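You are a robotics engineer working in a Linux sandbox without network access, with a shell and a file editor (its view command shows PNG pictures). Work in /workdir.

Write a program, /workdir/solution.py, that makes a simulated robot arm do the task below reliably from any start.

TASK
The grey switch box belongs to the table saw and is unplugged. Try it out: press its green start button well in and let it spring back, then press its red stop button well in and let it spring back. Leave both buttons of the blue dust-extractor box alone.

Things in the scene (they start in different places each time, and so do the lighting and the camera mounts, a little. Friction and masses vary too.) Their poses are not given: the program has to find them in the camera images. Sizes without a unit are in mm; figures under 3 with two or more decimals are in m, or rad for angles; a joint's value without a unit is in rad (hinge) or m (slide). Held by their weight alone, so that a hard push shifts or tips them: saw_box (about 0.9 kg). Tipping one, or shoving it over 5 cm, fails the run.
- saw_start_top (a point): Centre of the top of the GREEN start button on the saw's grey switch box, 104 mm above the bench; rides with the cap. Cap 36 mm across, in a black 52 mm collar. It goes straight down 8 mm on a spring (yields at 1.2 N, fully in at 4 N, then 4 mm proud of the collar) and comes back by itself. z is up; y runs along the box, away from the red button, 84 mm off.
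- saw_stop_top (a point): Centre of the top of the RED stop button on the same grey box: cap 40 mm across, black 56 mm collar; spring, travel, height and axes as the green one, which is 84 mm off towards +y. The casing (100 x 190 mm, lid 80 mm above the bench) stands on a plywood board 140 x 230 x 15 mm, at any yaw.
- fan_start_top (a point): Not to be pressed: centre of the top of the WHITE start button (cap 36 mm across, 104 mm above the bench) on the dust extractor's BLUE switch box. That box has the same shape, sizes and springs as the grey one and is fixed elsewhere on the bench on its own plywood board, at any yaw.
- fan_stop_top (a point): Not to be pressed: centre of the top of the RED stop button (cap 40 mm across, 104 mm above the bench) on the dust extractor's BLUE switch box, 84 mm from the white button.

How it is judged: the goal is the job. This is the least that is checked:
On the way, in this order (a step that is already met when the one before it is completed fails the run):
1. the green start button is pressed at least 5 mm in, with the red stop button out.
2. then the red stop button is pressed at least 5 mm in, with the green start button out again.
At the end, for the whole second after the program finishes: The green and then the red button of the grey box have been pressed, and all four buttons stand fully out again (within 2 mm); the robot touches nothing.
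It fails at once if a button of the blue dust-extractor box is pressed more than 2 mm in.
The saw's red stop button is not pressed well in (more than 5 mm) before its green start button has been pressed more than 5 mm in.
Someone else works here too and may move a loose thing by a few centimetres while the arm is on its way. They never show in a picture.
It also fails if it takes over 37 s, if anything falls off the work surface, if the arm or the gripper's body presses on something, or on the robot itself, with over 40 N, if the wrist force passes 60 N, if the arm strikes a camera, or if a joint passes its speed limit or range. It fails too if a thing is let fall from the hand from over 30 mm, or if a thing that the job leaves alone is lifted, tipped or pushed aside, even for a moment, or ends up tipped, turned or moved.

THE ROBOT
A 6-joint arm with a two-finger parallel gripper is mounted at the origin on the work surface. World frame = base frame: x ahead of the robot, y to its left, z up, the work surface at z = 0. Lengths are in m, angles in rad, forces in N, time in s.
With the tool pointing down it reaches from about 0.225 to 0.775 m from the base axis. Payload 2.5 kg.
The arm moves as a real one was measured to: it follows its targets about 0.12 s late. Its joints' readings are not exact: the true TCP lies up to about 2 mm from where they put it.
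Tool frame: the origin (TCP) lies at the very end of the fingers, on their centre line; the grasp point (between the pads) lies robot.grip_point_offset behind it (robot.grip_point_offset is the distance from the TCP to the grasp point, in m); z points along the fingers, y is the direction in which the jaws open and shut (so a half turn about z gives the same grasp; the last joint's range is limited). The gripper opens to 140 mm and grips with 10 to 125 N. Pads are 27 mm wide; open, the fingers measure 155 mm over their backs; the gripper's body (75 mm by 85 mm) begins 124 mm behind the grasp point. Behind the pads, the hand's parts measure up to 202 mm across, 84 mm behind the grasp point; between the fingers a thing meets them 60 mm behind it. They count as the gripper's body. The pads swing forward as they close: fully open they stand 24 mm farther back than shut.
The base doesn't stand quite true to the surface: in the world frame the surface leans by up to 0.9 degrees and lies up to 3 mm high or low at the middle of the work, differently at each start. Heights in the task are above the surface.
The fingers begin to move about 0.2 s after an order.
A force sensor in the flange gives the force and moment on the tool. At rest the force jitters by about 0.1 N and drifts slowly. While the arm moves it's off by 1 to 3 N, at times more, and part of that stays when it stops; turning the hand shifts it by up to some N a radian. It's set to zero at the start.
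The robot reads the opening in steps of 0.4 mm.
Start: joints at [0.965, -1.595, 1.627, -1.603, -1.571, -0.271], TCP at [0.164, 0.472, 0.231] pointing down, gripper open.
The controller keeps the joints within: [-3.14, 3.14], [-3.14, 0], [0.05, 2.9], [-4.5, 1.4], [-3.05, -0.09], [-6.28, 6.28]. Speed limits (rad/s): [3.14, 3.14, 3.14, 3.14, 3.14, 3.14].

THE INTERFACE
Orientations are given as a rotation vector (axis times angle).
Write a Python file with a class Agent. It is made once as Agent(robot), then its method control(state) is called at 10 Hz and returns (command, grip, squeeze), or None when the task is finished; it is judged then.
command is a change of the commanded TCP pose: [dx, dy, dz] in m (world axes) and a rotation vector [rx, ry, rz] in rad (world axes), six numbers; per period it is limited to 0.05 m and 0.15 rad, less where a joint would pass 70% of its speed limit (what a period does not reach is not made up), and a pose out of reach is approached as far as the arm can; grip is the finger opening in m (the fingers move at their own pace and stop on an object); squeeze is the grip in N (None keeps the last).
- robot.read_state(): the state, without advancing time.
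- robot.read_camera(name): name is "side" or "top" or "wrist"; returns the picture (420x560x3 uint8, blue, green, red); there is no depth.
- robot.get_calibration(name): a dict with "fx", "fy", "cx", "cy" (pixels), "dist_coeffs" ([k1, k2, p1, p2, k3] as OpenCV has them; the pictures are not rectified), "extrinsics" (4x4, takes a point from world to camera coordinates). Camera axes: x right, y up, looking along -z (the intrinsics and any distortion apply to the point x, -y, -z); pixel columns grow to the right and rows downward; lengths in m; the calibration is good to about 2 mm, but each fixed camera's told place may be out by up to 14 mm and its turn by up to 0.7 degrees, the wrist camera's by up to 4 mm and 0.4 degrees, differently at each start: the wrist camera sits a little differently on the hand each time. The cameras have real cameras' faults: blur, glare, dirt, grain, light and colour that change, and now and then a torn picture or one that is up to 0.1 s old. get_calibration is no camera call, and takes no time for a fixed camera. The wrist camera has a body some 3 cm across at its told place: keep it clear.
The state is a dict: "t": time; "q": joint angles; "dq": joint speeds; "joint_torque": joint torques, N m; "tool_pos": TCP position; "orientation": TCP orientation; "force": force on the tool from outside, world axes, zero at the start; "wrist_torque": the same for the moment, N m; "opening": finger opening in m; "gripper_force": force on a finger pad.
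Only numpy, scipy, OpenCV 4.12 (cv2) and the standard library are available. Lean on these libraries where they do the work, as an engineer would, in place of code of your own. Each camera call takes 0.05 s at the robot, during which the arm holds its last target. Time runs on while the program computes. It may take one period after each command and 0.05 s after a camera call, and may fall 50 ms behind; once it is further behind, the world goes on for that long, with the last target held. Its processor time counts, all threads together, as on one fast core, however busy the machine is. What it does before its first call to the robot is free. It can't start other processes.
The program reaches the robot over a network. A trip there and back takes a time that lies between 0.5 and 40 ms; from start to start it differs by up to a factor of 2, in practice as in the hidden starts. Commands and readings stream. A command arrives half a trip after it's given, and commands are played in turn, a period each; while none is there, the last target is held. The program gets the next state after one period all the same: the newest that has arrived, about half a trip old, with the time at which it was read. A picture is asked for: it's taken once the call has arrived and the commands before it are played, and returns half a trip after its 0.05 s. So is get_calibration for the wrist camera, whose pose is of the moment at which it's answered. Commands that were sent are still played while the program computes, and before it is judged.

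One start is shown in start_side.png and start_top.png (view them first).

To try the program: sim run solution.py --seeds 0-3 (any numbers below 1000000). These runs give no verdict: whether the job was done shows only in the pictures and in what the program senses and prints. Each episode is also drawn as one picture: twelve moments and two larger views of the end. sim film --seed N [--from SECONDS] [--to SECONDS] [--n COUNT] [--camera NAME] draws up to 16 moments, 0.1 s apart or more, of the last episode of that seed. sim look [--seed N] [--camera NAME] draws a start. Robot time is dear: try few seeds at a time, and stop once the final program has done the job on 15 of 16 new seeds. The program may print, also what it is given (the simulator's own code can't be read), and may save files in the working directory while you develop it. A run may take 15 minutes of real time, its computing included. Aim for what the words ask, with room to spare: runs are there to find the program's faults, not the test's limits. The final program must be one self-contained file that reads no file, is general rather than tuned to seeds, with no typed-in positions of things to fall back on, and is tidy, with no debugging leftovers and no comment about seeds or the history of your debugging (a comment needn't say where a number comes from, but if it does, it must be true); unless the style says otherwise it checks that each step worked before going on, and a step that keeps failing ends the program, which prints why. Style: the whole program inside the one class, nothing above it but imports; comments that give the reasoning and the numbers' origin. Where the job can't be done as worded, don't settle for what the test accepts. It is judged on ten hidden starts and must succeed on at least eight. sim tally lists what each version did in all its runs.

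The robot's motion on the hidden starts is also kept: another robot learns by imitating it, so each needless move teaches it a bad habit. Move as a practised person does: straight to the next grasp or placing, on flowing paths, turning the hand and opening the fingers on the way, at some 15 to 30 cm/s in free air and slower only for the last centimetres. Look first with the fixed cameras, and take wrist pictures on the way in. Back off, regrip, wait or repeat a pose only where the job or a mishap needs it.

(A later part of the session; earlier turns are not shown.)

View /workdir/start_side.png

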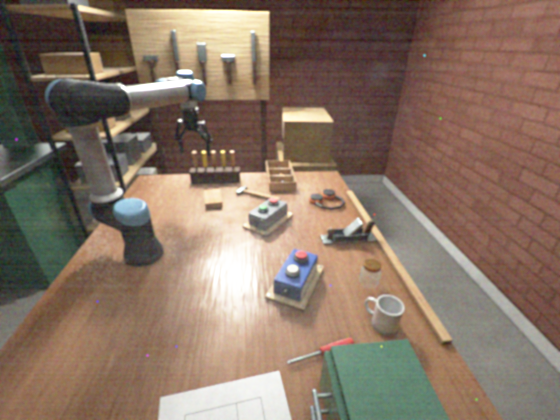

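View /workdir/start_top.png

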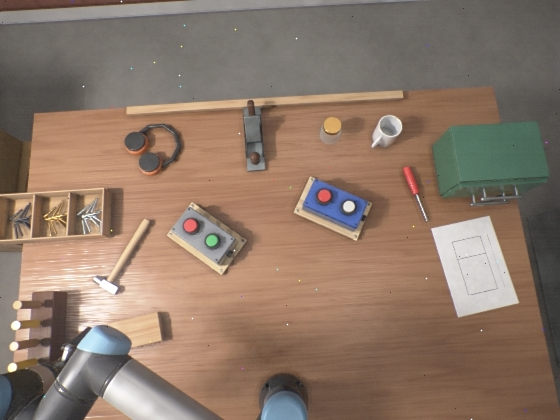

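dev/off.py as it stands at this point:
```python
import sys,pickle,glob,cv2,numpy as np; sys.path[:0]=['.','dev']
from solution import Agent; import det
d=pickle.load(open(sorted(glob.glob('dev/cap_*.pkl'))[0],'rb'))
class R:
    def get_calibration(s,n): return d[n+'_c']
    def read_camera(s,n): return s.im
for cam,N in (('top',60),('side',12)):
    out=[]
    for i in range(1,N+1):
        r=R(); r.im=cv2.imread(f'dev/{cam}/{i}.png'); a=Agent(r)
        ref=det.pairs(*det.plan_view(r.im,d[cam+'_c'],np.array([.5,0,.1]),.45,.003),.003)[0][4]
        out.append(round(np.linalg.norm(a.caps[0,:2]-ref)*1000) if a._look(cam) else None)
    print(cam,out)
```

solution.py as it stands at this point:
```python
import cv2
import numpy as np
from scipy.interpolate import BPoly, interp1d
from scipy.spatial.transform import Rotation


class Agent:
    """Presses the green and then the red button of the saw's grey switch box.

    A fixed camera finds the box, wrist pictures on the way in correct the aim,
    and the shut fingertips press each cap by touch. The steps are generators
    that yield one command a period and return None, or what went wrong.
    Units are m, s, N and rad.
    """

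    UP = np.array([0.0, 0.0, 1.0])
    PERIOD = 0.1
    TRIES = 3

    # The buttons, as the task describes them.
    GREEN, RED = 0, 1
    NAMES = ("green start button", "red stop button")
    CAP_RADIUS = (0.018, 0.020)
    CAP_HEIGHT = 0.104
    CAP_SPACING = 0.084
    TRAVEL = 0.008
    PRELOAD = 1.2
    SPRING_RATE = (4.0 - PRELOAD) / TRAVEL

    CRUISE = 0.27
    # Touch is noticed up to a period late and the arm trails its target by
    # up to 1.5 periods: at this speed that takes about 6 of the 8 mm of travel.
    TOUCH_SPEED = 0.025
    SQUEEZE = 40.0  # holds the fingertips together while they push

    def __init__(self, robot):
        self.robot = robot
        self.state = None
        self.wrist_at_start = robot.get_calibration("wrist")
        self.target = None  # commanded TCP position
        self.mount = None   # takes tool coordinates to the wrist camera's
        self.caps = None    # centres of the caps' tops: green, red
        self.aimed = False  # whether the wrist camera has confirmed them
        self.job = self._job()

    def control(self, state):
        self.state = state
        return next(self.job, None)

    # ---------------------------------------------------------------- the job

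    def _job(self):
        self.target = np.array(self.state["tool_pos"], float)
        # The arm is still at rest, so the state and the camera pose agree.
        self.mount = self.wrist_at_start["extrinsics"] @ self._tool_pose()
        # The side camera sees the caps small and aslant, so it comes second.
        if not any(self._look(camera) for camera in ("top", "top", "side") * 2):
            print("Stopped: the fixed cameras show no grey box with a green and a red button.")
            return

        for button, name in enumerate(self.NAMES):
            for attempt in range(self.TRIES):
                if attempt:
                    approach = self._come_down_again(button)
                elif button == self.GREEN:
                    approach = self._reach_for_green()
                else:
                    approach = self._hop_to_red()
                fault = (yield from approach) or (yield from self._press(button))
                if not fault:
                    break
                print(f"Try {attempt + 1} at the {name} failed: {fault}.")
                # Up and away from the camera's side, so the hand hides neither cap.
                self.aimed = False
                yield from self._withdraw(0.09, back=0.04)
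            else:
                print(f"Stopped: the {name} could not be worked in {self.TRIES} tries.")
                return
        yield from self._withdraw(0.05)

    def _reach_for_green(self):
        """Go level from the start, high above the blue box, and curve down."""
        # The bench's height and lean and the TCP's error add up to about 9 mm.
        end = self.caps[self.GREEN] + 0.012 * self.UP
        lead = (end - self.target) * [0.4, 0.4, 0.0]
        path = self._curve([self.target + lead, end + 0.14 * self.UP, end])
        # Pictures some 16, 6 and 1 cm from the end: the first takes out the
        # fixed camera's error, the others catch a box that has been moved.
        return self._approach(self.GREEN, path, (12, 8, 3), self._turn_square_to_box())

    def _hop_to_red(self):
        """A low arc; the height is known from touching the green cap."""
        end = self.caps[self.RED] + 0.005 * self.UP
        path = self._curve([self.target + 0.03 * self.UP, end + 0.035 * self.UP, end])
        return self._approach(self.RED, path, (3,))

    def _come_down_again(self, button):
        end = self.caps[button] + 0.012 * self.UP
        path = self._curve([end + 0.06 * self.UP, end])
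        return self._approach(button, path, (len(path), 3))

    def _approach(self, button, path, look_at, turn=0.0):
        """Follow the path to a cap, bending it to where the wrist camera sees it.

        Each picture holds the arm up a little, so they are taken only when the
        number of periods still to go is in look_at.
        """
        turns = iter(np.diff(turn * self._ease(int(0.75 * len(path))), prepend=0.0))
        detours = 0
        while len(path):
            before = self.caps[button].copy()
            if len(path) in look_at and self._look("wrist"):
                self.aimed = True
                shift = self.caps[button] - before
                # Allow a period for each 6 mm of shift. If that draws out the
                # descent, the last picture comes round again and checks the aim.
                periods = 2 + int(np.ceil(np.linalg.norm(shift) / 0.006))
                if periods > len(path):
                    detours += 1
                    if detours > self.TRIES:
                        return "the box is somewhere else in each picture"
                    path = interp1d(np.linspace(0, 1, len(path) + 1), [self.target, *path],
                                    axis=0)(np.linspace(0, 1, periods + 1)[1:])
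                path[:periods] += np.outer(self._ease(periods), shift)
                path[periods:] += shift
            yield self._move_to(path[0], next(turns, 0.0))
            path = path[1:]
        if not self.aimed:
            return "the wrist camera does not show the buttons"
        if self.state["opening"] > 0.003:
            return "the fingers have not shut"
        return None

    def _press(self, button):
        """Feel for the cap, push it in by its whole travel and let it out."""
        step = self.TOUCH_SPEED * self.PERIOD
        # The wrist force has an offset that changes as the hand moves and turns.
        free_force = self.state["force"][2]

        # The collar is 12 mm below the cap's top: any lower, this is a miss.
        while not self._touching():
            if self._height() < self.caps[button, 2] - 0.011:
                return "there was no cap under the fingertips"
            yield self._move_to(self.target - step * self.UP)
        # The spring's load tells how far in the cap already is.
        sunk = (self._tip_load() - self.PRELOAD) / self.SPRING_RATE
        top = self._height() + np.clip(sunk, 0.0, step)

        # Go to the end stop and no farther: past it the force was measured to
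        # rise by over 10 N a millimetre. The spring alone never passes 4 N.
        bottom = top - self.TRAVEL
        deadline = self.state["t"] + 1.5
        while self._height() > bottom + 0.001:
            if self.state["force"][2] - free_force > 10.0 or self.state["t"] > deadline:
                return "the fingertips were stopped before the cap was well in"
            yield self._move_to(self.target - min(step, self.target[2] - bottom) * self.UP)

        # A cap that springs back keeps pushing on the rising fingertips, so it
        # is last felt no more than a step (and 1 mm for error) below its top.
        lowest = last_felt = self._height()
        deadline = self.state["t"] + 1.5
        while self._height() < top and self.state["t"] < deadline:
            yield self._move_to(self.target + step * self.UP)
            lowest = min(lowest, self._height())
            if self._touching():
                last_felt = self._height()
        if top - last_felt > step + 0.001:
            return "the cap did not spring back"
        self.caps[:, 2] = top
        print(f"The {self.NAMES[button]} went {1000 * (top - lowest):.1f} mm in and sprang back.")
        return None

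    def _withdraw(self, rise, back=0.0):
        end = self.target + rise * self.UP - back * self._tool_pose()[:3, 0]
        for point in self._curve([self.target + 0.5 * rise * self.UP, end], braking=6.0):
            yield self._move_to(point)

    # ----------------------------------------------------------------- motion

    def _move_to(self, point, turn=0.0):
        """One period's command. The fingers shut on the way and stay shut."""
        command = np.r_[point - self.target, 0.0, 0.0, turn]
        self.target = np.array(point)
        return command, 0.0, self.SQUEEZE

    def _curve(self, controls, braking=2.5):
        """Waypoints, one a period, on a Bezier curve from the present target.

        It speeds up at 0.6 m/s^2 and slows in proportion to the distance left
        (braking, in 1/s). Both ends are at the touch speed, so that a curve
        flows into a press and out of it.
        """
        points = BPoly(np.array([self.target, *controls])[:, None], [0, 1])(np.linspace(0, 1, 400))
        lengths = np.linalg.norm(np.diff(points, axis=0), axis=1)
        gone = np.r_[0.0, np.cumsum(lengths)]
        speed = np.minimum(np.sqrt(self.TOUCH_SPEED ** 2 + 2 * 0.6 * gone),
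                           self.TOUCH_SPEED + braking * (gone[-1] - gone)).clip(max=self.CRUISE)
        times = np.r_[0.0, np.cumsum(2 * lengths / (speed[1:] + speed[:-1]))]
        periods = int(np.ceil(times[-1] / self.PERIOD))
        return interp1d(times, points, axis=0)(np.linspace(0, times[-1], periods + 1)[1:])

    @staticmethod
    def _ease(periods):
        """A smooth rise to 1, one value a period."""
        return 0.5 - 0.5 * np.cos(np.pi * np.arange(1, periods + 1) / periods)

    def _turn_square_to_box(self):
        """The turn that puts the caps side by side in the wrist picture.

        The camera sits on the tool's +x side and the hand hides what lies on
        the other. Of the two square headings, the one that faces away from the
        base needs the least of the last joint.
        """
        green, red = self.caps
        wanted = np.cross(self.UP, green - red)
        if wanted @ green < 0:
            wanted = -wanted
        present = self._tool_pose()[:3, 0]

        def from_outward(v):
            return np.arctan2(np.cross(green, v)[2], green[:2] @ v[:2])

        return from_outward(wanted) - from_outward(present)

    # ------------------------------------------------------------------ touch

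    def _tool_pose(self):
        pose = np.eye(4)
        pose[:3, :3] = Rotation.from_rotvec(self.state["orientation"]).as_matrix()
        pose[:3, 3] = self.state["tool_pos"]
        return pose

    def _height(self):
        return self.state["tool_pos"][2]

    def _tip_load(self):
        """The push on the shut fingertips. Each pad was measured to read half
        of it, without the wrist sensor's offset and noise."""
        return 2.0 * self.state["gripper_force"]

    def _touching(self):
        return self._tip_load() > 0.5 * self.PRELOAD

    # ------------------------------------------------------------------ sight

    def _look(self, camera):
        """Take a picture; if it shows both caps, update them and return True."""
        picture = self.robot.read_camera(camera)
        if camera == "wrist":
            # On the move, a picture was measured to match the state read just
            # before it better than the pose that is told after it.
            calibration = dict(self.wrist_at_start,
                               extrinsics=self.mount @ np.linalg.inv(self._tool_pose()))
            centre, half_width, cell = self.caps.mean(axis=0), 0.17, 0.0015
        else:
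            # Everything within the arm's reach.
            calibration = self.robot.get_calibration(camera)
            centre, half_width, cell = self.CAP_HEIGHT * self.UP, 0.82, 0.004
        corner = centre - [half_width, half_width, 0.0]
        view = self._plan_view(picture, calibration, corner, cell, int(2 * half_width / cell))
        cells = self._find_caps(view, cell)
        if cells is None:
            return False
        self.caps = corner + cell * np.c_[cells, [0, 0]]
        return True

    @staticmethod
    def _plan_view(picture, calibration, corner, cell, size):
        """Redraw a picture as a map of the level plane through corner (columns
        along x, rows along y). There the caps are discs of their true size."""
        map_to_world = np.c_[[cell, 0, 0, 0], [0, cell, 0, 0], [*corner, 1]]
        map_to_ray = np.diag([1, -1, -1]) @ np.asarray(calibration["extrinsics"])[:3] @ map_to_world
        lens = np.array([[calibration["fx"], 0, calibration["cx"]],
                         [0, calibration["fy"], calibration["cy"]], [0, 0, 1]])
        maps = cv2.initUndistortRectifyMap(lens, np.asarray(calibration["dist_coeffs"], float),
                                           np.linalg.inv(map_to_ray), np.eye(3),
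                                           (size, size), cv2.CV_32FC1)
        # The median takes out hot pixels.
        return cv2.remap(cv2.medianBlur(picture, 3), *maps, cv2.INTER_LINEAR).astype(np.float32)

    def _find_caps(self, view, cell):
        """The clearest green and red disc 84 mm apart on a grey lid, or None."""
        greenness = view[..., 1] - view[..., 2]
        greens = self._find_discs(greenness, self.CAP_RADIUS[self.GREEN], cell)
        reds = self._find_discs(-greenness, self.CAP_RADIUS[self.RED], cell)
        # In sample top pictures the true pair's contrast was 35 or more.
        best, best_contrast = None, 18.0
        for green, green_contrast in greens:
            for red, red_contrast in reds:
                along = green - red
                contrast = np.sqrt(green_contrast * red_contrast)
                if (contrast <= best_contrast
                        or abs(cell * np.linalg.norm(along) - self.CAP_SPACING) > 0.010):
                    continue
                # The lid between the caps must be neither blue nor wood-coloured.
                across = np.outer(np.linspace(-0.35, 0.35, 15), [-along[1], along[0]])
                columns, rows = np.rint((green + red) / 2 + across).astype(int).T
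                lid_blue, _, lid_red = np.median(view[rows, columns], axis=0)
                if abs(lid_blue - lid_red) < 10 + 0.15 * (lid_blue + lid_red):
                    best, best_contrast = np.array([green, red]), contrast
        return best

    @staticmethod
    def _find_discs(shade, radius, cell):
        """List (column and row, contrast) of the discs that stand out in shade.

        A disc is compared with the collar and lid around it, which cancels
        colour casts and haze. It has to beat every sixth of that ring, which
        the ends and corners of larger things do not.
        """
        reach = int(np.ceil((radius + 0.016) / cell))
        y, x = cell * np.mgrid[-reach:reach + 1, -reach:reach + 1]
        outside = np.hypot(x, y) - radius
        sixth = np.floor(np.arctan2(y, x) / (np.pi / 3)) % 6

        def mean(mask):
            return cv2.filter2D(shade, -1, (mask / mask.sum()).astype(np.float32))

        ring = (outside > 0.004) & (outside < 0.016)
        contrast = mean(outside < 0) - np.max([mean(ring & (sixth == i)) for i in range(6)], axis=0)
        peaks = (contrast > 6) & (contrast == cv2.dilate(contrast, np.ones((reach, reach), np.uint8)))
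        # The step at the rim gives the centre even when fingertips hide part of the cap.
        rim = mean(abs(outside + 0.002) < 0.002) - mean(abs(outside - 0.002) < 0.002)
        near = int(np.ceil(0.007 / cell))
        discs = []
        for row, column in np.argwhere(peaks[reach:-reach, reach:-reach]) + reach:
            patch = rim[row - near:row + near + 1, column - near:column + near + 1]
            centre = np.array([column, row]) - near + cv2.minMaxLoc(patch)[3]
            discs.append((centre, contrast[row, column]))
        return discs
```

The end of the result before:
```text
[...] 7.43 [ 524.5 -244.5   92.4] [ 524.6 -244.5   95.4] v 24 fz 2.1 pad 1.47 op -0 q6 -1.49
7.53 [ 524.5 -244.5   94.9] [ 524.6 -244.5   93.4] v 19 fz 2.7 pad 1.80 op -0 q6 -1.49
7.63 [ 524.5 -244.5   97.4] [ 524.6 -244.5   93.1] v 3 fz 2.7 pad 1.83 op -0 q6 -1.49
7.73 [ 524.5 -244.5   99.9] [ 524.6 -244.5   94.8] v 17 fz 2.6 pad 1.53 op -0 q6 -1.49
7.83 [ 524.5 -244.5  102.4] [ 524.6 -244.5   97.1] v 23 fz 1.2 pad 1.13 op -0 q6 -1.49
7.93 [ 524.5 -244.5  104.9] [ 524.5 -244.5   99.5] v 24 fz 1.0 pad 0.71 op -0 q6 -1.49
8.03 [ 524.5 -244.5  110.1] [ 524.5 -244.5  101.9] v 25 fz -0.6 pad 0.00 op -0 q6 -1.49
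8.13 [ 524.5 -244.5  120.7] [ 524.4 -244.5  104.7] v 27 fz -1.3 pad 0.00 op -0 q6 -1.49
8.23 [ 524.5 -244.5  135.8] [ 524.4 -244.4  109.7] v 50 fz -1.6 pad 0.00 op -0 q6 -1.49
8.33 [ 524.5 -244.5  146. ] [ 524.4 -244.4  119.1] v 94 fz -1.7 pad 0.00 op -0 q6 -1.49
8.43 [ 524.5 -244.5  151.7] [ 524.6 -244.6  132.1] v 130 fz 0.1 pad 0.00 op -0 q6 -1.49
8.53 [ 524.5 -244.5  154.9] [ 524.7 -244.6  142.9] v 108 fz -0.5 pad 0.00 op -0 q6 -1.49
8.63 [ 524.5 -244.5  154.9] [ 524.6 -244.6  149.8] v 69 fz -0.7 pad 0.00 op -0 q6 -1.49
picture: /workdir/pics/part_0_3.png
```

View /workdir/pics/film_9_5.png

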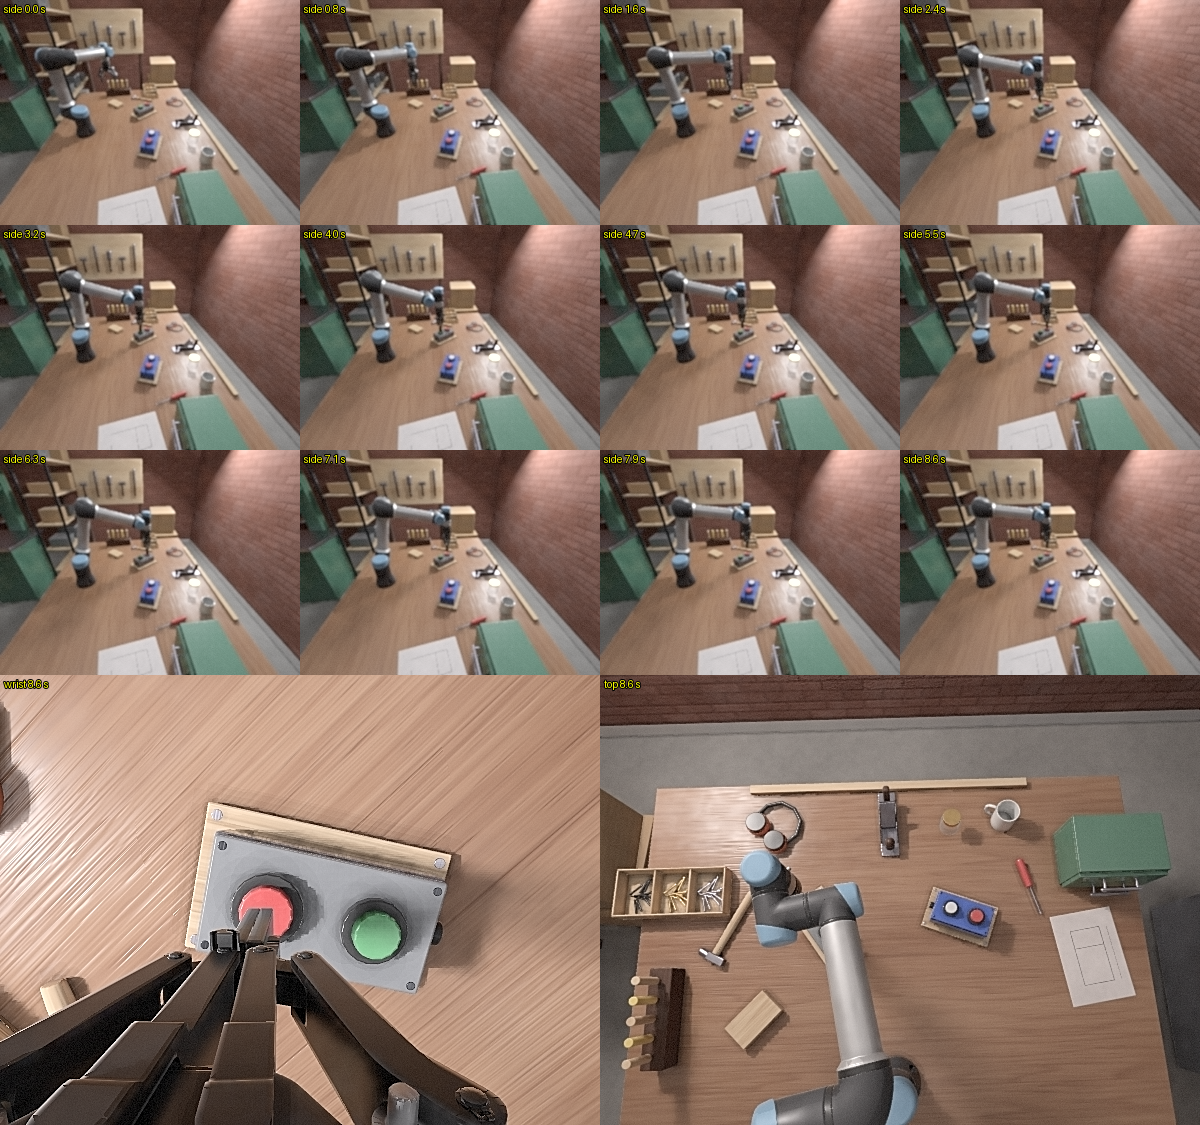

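```bash
cd /workdir; python3 - <<'E'
s=open('solution.py').read()
old=s[s.index('        # The collar is 12 mm below'):s.index("        # The spring's load tells")]
s=s.replace(old,'''        deadline = self.state["t"] + 3.0

        def blocked():
            # The spring alone never passes 4 N.
            return self.state["force"][2] - free_force > 10.0 or self.state["t"] > deadline

        def down_to(height):
            return self._move_to(self.target - min(step, self.target[2] - height) * self.UP)

        # Feel no lower than just short of the collar, 12 mm below the cap's top.
        floor = self.caps[button, 2] - 0.011
        while not self._touching():
            if blocked() or self._height() < floor + 0.001:
                return "there was no cap under the fingertips"
            yield down_to(floor)
''').replace('''["force"][2]

        deadline = self.state["t"] + 3.0''','''["force"][2]
        deadline = self.state["t"] + 3.0''')
old=s[s.index('        # rise by over 10 N'):s.index("        # A cap that springs back")]
s=s.replace(old,'''        # rise by over 10 N a millimetre.
        bottom = top - self.TRAVEL
        while self._height() > bottom + 0.001:
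            if blocked():
                return "the fingertips were stopped before the cap was well in"
            yield down_to(bottom)
        # At 7 mm in, the spring pushes back with 3.6 N.
        if self._tip_load() < 2.5:
            return "the fingertips slipped off the cap"

''')
open('solution.py','w').write(s)
E
mk(){ cat solution.py dev/wrap.py > dev/$1.py; cat >> dev/$1.py <<E
Logged=Agent
class Agent(Logged):
    n=0
    def _look(s,cam):
        ok=super()._look(cam); s.n+=1
        if ok and s.n<=$2:
            g,r=s.caps; ax=(g-r)/np.linalg.norm(g-r); f=np.cross(s.UP,ax); f*=np.sign(f@g)
            s.caps=s.caps+f*$3+ax*$4
        return ok
E
}
mk late_side 3 0 0.04; mk late_hidden 3 0.045 0; mk edge 4 0 0.021; mk collar 4 0 0.029
sim run dev/late_side.py --seeds 7; sim run dev/late_hidden.py --seeds 11; sim run dev/edge.py --seeds 4; sim run dev/collar.py --seeds 0
```

```text
seed 7: ran (10.77 s, 0.12 s of it while the program computed)
  peaks (forces smoothed over 0.04 s; joint_speed as a share of its limit): {'wrist_N': 3.82, 'joint_speed': 0.27}
  printed:
    top 0.01 [164. 472. 231.] [[560.0, -168.0], [480.0, -180.0]] False
    wrist 2.79 [512. -34. 213.] [[565.0, -163.0], [483.0, -176.0]] [35. 37.]
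    wrist 3.25 [ 573. -113.  183.] [[564.0, -165.0], [482.0, -177.0]] [41. 41.]
    wrist 3.81 [ 602. -156.  135.] [[565.0, -166.0], [483.0, -179.0]] [39. 40.]
    wrist 3.98 [ 603. -158.  127.] [[565.0, -167.0], [483.0, -179.0]] [1. 0.]
    wrist 4.54 [ 583. -164.  120.] [[566.0, -166.0], [483.0, -179.0]] [1. 1.]
    The green start button went 7.6 mm in and sprang back.
    wrist 7.3 [ 491. -178.  124.] [[566.0, -164.0], [482.0, -178.0]] [2. 2.]
    The red stop button went 7.4 mm in and sprang back.
    saved 15187955 top 102.9
seed 7 drawn, picture: /workdir/pics/film_10_7.png
1 run
seed 11: ran (12.34 s, 0.12 s of it while the program computed)
  peaks (forces smoothed over 0.04 s; joint_speed as a share of its limit): {'wrist_N': 3.75, 'joint_speed': 0.18}
  printed:
    top 0.01 [164. 472. 231.] [[500.0, 172.0], [460.0, 244.0]] False
    wrist 1.77 [433. 273. 221.] [[516.0, 177.0], [477.0, 249.0]] [29. 28.]
    wrist 2.23 [518. 220. 186.] [[516.0, 174.0], [478.0, 247.0]] [46. 44.]
    wrist 2.79 [554. 195. 134.] False False
    Try 1 at the green start button failed: there was no cap under the fingertips.
    wrist 5.16 [524. 176. 180.] [[517.0, 172.0], [480.0, 244.0]] [45. 45.]
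    wrist 6.02 [526. 177. 133.] [[519.0, 173.0], [480.0, 245.0]] [2. 1.]
    The green start button went 7.4 mm in and sprang back.
    wrist 8.88 [484. 238. 120.] [[517.0, 172.0], [478.0, 246.0]] [2. 2.]
    The red stop button went 7.4 mm in and sprang back.
    saved 15200647 top 99.6
seed 11 drawn, picture: /workdir/pics/film_11_11.png
1 run
seed 4: ran (9.6 s, 0.1 s of it while the program computed)
  peaks (forces smoothed over 0.04 s; joint_speed as a share of its limit): {'wrist_N': 4.03, 'joint_speed': 0.17}
  printed:
    top 0.01 [164. 472. 231.] [[636.0, 184.0], [576.0, 240.0]] False
    wrist 2.08 [526. 248. 219.] [[642.0, 188.0], [582.0, 245.0]] [21. 22.]
    wrist 2.54 [616. 198. 187.] [[643.0, 187.0], [582.0, 244.0]] [19. 20.]
    wrist 3.1 [656. 174. 135.] [[645.0, 185.0], [582.0, 242.0]] [19. 20.]
    The green start button went 7.4 mm in and sprang back.
    wrist 5.77 [604. 223. 126.] [[645.0, 186.0], [585.0, 243.0]] [21. 19.]
    wrist 6.13 [596. 231. 117.] [[645.0, 187.0], [585.0, 244.0]] [1. 1.]
    The red stop button went 7.6 mm in and sprang back.
    saved 15210869 top 106.4
seed 4 drawn, picture: /workdir/pics/film_12_4.png
1 run
seed 0: ran (12.15 s, 0.12 s of it while the program computed)
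  peaks (forces smoothed over 0.04 s; joint_speed as a share of its limit): {'wrist_N': 26.47, 'joint_speed': 0.32}
  printed:
    top 0.01 [164. 472. 231.] [[648.0, 224.0], [588.0, 168.0]] False
    wrist 2.08 [543. 301. 218.] [[640.0, 227.0], [579.0, 170.0]] [33. 35.]
    wrist 2.54 [625. 264. 185.] [[639.0, 229.0], [578.0, 169.0]] [29. 31.]
    wrist 3.1 [658. 250. 134.] [[638.0, 227.0], [578.0, 167.0]] [31. 30.]
    Try 1 at the green start button failed: the fingertips were stopped before the cap was well in.
    wrist 5.26 [633. 275. 180.] [[640.0, 228.0], [578.0, 168.0]] [27. 28.]
    wrist 6.12 [639. 229. 133.] [[638.0, 227.0], [578.0, 167.0]] [1. 1.]
    The green start button went 7.5 mm in and sprang back.
    wrist 8.68 [584. 173. 129.] [[639.0, 227.0], [579.0, 168.0]] [1. 1.]
    The red stop button went 7.4 mm in and sprang back.
    saved 15223780 top 108.3
seed 0 drawn, picture: /workdir/pics/film_13_0.png
1 run
```

```bash
cd /workdir; python3 - <<'E'
import sys,pickle,glob,cv2,numpy as np
src=open('solution.py').read().replace("        return best\n","        self.c=best_contrast\n        return best\n")
ns={}; exec(src,ns)
d=pickle.load(open(sorted(glob.glob('dev/cap_*.pkl'))[0],'rb'))
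class R:
    def get_calibration(s,n): return d[n+'_c']
    def read_camera(s,n): return s.im
o=[]
for i in range(1,61):
    r=R(); r.im=cv2.imread(f'dev/top/{i}.png'); a=ns['Agent'](r); a._look('top'); o.append(round(float(a.c)))
print(sorted(o)[:6])
for f in sorted(glob.glob('dev/log_*')):
    log,pics=pickle.load(open(f,'rb')); o=[]
    for cam,im,st,b,ok in pics[1:]:
        r.im=im; a.state=d['st']; a.mount=d['wrist_c']['extrinsics']@a._tool_pose(); a.state=st; a.caps=b; a._look('wrist'); o.append(round(float(a.c)))
    print(o)
s=open('solution.py').read()
s=s.replace("# In sample top pictures the true pair's contrast was 35 or more.","# The least accepted is about half of what the caps gave in a hazy top picture.")
s=s.replace('''Each pad was measured to read half
        of it, without''','''The pad force was measured to read
        half of it, without''')
open('solution.py','w').write(s)
E
sed -n 128,185p solution.py
```

```text
[36, 45, 49, 54, 55, 55]
[53, 82, 63, 46]
[93, 93, 73, 67]
[103, 100, 79, 72]
[101, 93, 80, 76]
[90, 88, 97, 97, 92, 76]
[97, 92, 18, 88, 59, 76]
[103, 103, 77, 87, 71]
[94, 73, 66, 68, 61, 49]
        if not self.aimed:
            return "the wrist camera does not show the buttons"
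        if self.state["opening"] > 0.003:
            return "the fingers have not shut"
        return None

    def _press(self, button):
        """Feel for the cap, push it in by its whole travel and let it out."""
        step = self.TOUCH_SPEED * self.PERIOD
        # The wrist force has an offset that changes as the hand moves and turns.
        free_force = self.state["force"][2]
        deadline = self.state["t"] + 3.0

        def blocked():
            # The spring alone never passes 4 N.
            return self.state["force"][2] - free_force > 10.0 or self.state["t"] > deadline

        def down_to(height):
            return self._move_to(self.target - min(step, self.target[2] - height) * self.UP)

        # Feel no lower than just short of the collar, 12 mm below the cap's top.
        floor = self.caps[button, 2] - 0.011
        while not self._touching():
            if blocked() or self._height() < floor + 0.001:
                return "there was no cap under the fingertips"
            yield down_to(floor)
        # The spring's load tells how far in the cap already is.
        sunk = (self._tip_load() - self.PRELOAD) / self.SPRING_RATE
        top = self._height() + np.clip(sunk, 0.0, step)

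        # Go to the end stop and no farther: past it the force was measured to
        # rise by over 10 N a millimetre.
        bottom = top - self.TRAVEL
        while self._height() > bottom + 0.001:
            if blocked():
                return "the fingertips were stopped before the cap was well in"
            yield down_to(bottom)
        # At 7 mm in, the spring pushes back with 3.6 N.
        if self._tip_load() < 2.5:
            return "the fingertips slipped off the cap"

        # A cap that springs back keeps pushing on the rising fingertips, so it
        # is last felt no more than a step (and 1 mm for error) below its top.
        lowest = last_felt = self._height()
        deadline = self.state["t"] + 1.5
        while self._height() < top and self.state["t"] < deadline:
            yield self._move_to(self.target + step * self.UP)
            lowest = min(lowest, self._height())
            if self._touching():
                last_felt = self._height()
        if top - last_felt > step + 0.001:
            return "the cap did not spring back"
        self.caps[:, 2] = top
        print(f"The {self.NAMES[button]} went {1000 * (top - lowest):.1f} mm in and sprang back.")
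        return None

    def _withdraw(self, rise, back=0.0):
        end = self.target + rise * self.UP - back * self._tool_pose()[:3, 0]
```

```bash
cd /workdir; grep -n "least accepted\|pad force was" solution.py; sim run solution.py --seeds 100-107
```

```text
248:        """The push on the shut fingertips. The pad force was measured to read
297:        # The least accepted is about half of what the caps gave in a hazy top picture.
seed 100: ran (9.23 s, 0.11 s of it while the program computed)
  peaks (forces smoothed over 0.04 s; joint_speed as a share of its limit): {'wrist_N': 4.02, 'joint_speed': 0.18}
  printed:
    The green start button went 7.3 mm in and sprang back.
    The red stop button went 7.6 mm in and sprang back.
seed 101: ran (9.72 s, 0.12 s of it while the program computed)
  peaks (forces smoothed over 0.04 s; joint_speed as a share of its limit): {'wrist_N': 3.5, 'joint_speed': 0.24}
  printed:
    The green start button went 7.3 mm in and sprang back.
    The red stop button went 7.3 mm in and sprang back.
seed 102: ran (8.82 s, 0.11 s of it while the program computed)
  peaks (forces smoothed over 0.04 s; joint_speed as a share of its limit): {'wrist_N': 3.72, 'joint_speed': 0.34}
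  printed:
    The green start button went 7.3 mm in and sprang back.
    The red stop button went 7.4 mm in and sprang back.
seed 103: ran (10.44 s, 0.11 s of it while the program computed)
  peaks (forces smoothed over 0.04 s; joint_speed as a share of its limit): {'wrist_N': 3.89, 'joint_speed': 0.23}
  printed:
    The green start button went 7.6 mm in and sprang back.
    The red stop button went 7.5 mm in and sprang back.
seed 104: ran (9.3 s, 0.12 s of it while the program computed)
  peaks (forces smoothed over 0.04 s; joint_speed as a share of its limit): {'wrist_N': 4.12, 'joint_speed': 0.17}
  printed:
    The green start button went 7.3 mm in and sprang back.
    The red stop button went 7.6 mm in and sprang back.
seed 105: ran (8.73 s, 0.11 s of it while the program computed)
  peaks (forces smoothed over 0.04 s; joint_speed as a share of its limit): {'wrist_N': 4.92, 'joint_speed': 0.16}
  printed:
    The green start button went 7.6 mm in and sprang back.
    The red stop button went 7.4 mm in and sprang back.
seed 106: ran (10.22 s, 0.12 s of it while the program computed)
  peaks (forces smoothed over 0.04 s; joint_speed as a share of its limit): {'wrist_N': 3.72, 'joint_speed': 0.22}
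  printed:
    The green start button went 7.3 mm in and sprang back.
    The red stop button went 7.3 mm in and sprang back.
seed 107: ran (9.02 s, 0.12 s of it while the program computed)
  peaks (forces smoothed over 0.04 s; joint_speed as a share of its limit): {'wrist_N': 4.87, 'joint_speed': 0.22}
  printed:
    The green start button went 7.4 mm in and sprang back.
    The red stop button went 7.6 mm in and sprang back.
seed 100 drawn, picture: /workdir/pics/film_21_100.png
seed 101 drawn, picture: /workdir/pics/film_21_101.png
seed 102 drawn, picture: /workdir/pics/film_21_102.png
seed 103 drawn, picture: /workdir/pics/film_21_103.png
seed 104 drawn, picture: /workdir/pics/film_21_104.png
seed 105 drawn, picture: /workdir/pics/film_21_105.png
seed 106 drawn, picture: /workdir/pics/film_21_106.png
seed 107 drawn, picture: /workdir/pics/film_21_107.png
8 run
```

```bash
cd /workdir; sim run solution.py --seeds 108-115; python3 -c "
import cv2,numpy as np,glob
im=[cv2.resize(cv2.imread(glob.glob(f'pics/film_*_{s}.png')[0])[675:],(660,248),interpolation=cv2.INTER_AREA) for s in range(100,116)]
im+=[im[0]*0]*2
cv2.imwrite('dev/m.png',np.vstack([np.hstack(im[i*3:i*3+3]) for i in range(6)]))"; sim tally; cp $(sim film --seed 105 --from 2.8 --to 7.3 --n 16 --camera wrist | awk '{print $2}') dev/m2.png
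```

View /workdir/dev/m.png

View /workdir/dev/m2.png

```text
seed 108: ran (8.92 s, 0.12 s of it while the program computed)
  peaks (forces smoothed over 0.04 s; joint_speed as a share of its limit): {'wrist_N': 3.71, 'joint_speed': 0.3}
  printed:
    The green start button went 7.5 mm in and sprang back.
    The red stop button went 7.3 mm in and sprang back.
seed 109: ran (9.03 s, 0.11 s of it while the program computed)
  peaks (forces smoothed over 0.04 s; joint_speed as a share of its limit): {'wrist_N': 3.92, 'joint_speed': 0.21}
  printed:
    The green start button went 7.5 mm in and sprang back.
    The red stop button went 7.3 mm in and sprang back.
seed 110: ran (9.73 s, 0.11 s of it while the program computed)
  peaks (forces smoothed over 0.04 s; joint_speed as a share of its limit): {'wrist_N': 3.71, 'joint_speed': 0.24}
  printed:
    The green start button went 7.4 mm in and sprang back.
    The red stop button went 7.6 mm in and sprang back.
seed 111: ran (8.75 s, 0.11 s of it while the program computed)
  peaks (forces smoothed over 0.04 s; joint_speed as a share of its limit): {'wrist_N': 4.41, 'joint_speed': 0.2}
  printed:
    The green start button went 7.4 mm in and sprang back.
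    The red stop button went 7.5 mm in and sprang back.
seed 112: ran (8.95 s, 0.12 s of it while the program computed)
  peaks (forces smoothed over 0.04 s; joint_speed as a share of its limit): {'wrist_N': 3.69, 'joint_speed': 0.18}
  printed:
    The green start button went 7.3 mm in and sprang back.
    The red stop button went 7.4 mm in and sprang back.
seed 113: ran (8.52 s, 0.11 s of it while the program computed)
  peaks (forces smoothed over 0.04 s; joint_speed as a share of its limit): {'wrist_N': 3.85, 'joint_speed': 0.19}
  printed:
    The green start button went 7.4 mm in and sprang back.
    The red stop button went 7.4 mm in and sprang back.
seed 114: ran (10.05 s, 0.11 s of it while the program computed)
  peaks (forces smoothed over 0.04 s; joint_speed as a share of its limit): {'wrist_N': 3.8, 'joint_speed': 0.25}
  printed:
    The green start button went 7.6 mm in and sprang back.
    The red stop button went 7.5 mm in and sprang back.
seed 115: ran (10.03 s, 0.12 s of it while the program computed)
  peaks (forces smoothed over 0.04 s; joint_speed as a share of its limit): {'wrist_N': 3.86, 'joint_speed': 0.28}
  printed:
    The green start button went 7.3 mm in and sprang back.
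    The red stop button went 7.4 mm in and sprang back.
seed 108 drawn, picture: /workdir/pics/film_29_108.png
seed 109 drawn, picture: /workdir/pics/film_29_109.png
seed 110 drawn, picture: /workdir/pics/film_29_110.png
seed 111 drawn, picture: /workdir/pics/film_29_111.png
seed 112 drawn, picture: /workdir/pics/film_29_112.png
seed 113 drawn, picture: /workdir/pics/film_29_113.png
seed 114 drawn, picture: /workdir/pics/film_29_114.png
seed 115 drawn, picture: /workdir/pics/film_29_115.png
8 run
version 1, dev/cap.py: 2 runs, on seeds 0-1; peak wrist force 0 N, highest fall 0 mm, largest shift of a thing to be left alone 0 mm
version 2, dev/try.py: 3 runs, on seeds 0-2; peak wrist force 34 N, highest fall 0 mm, largest shift of a thing to be left alone 0 mm
version 3, dev/try.py: 4 runs, on seeds 3-6; peak wrist force 4 N, highest fall 0 mm, largest shift of a thing to be left alone 0 mm
version 4, dev/late_side.py: 1 runs, on seeds 7; peak wrist force 4 N, highest fall 0 mm, largest shift of a thing to be left alone 0 mm
version 5, dev/late_hidden.py: 1 runs, on seeds 11; peak wrist force 4 N, highest fall 0 mm, largest shift of a thing to be left alone 0 mm
version 6, dev/edge.py: 1 runs, on seeds 4; peak wrist force 4 N, highest fall 0 mm, largest shift of a thing to be left alone 0 mm
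version 7, dev/collar.py: 1 runs, on seeds 0; peak wrist force 26 N, highest fall 0 mm, largest shift of a thing to be left alone 0 mm
version 8, solution.py as it stands: 16 runs, on seeds 100-115; peak wrist force 5 N, highest fall 0 mm, largest shift of a thing to be left alone 0 mm
```

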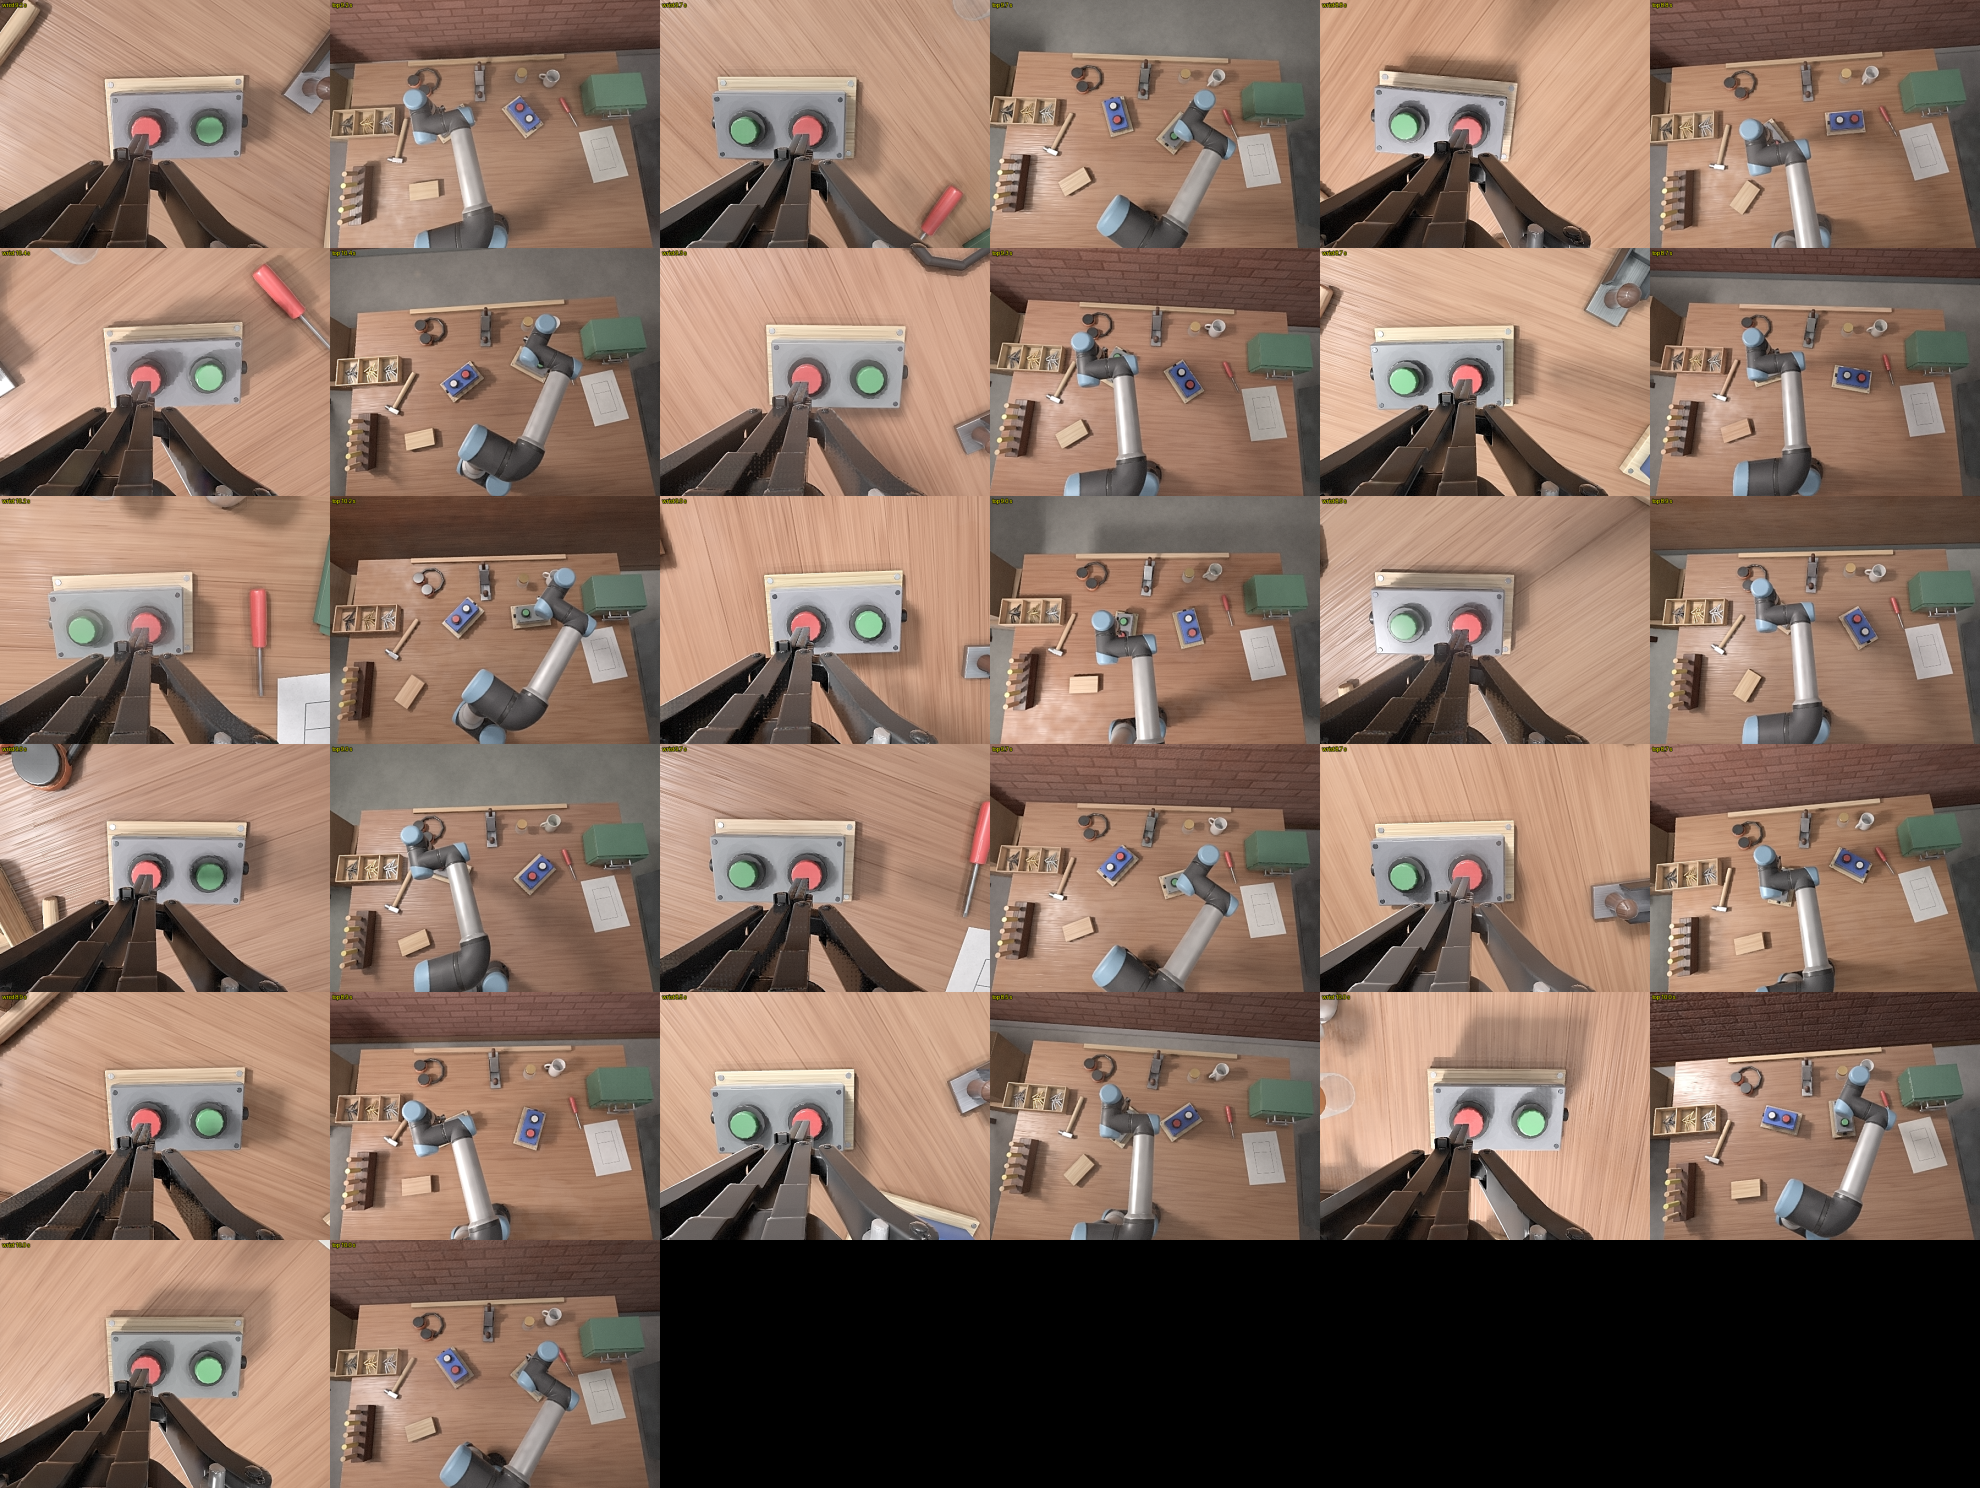

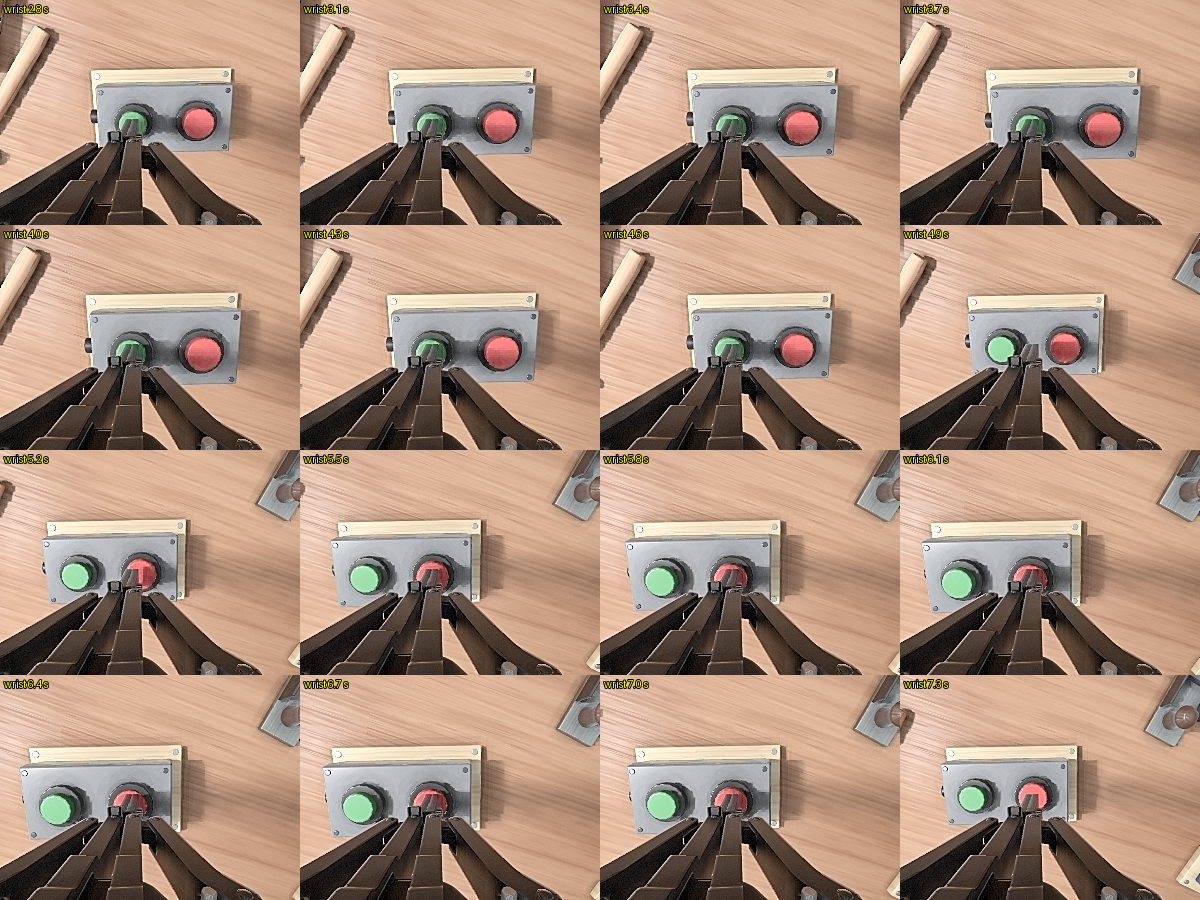

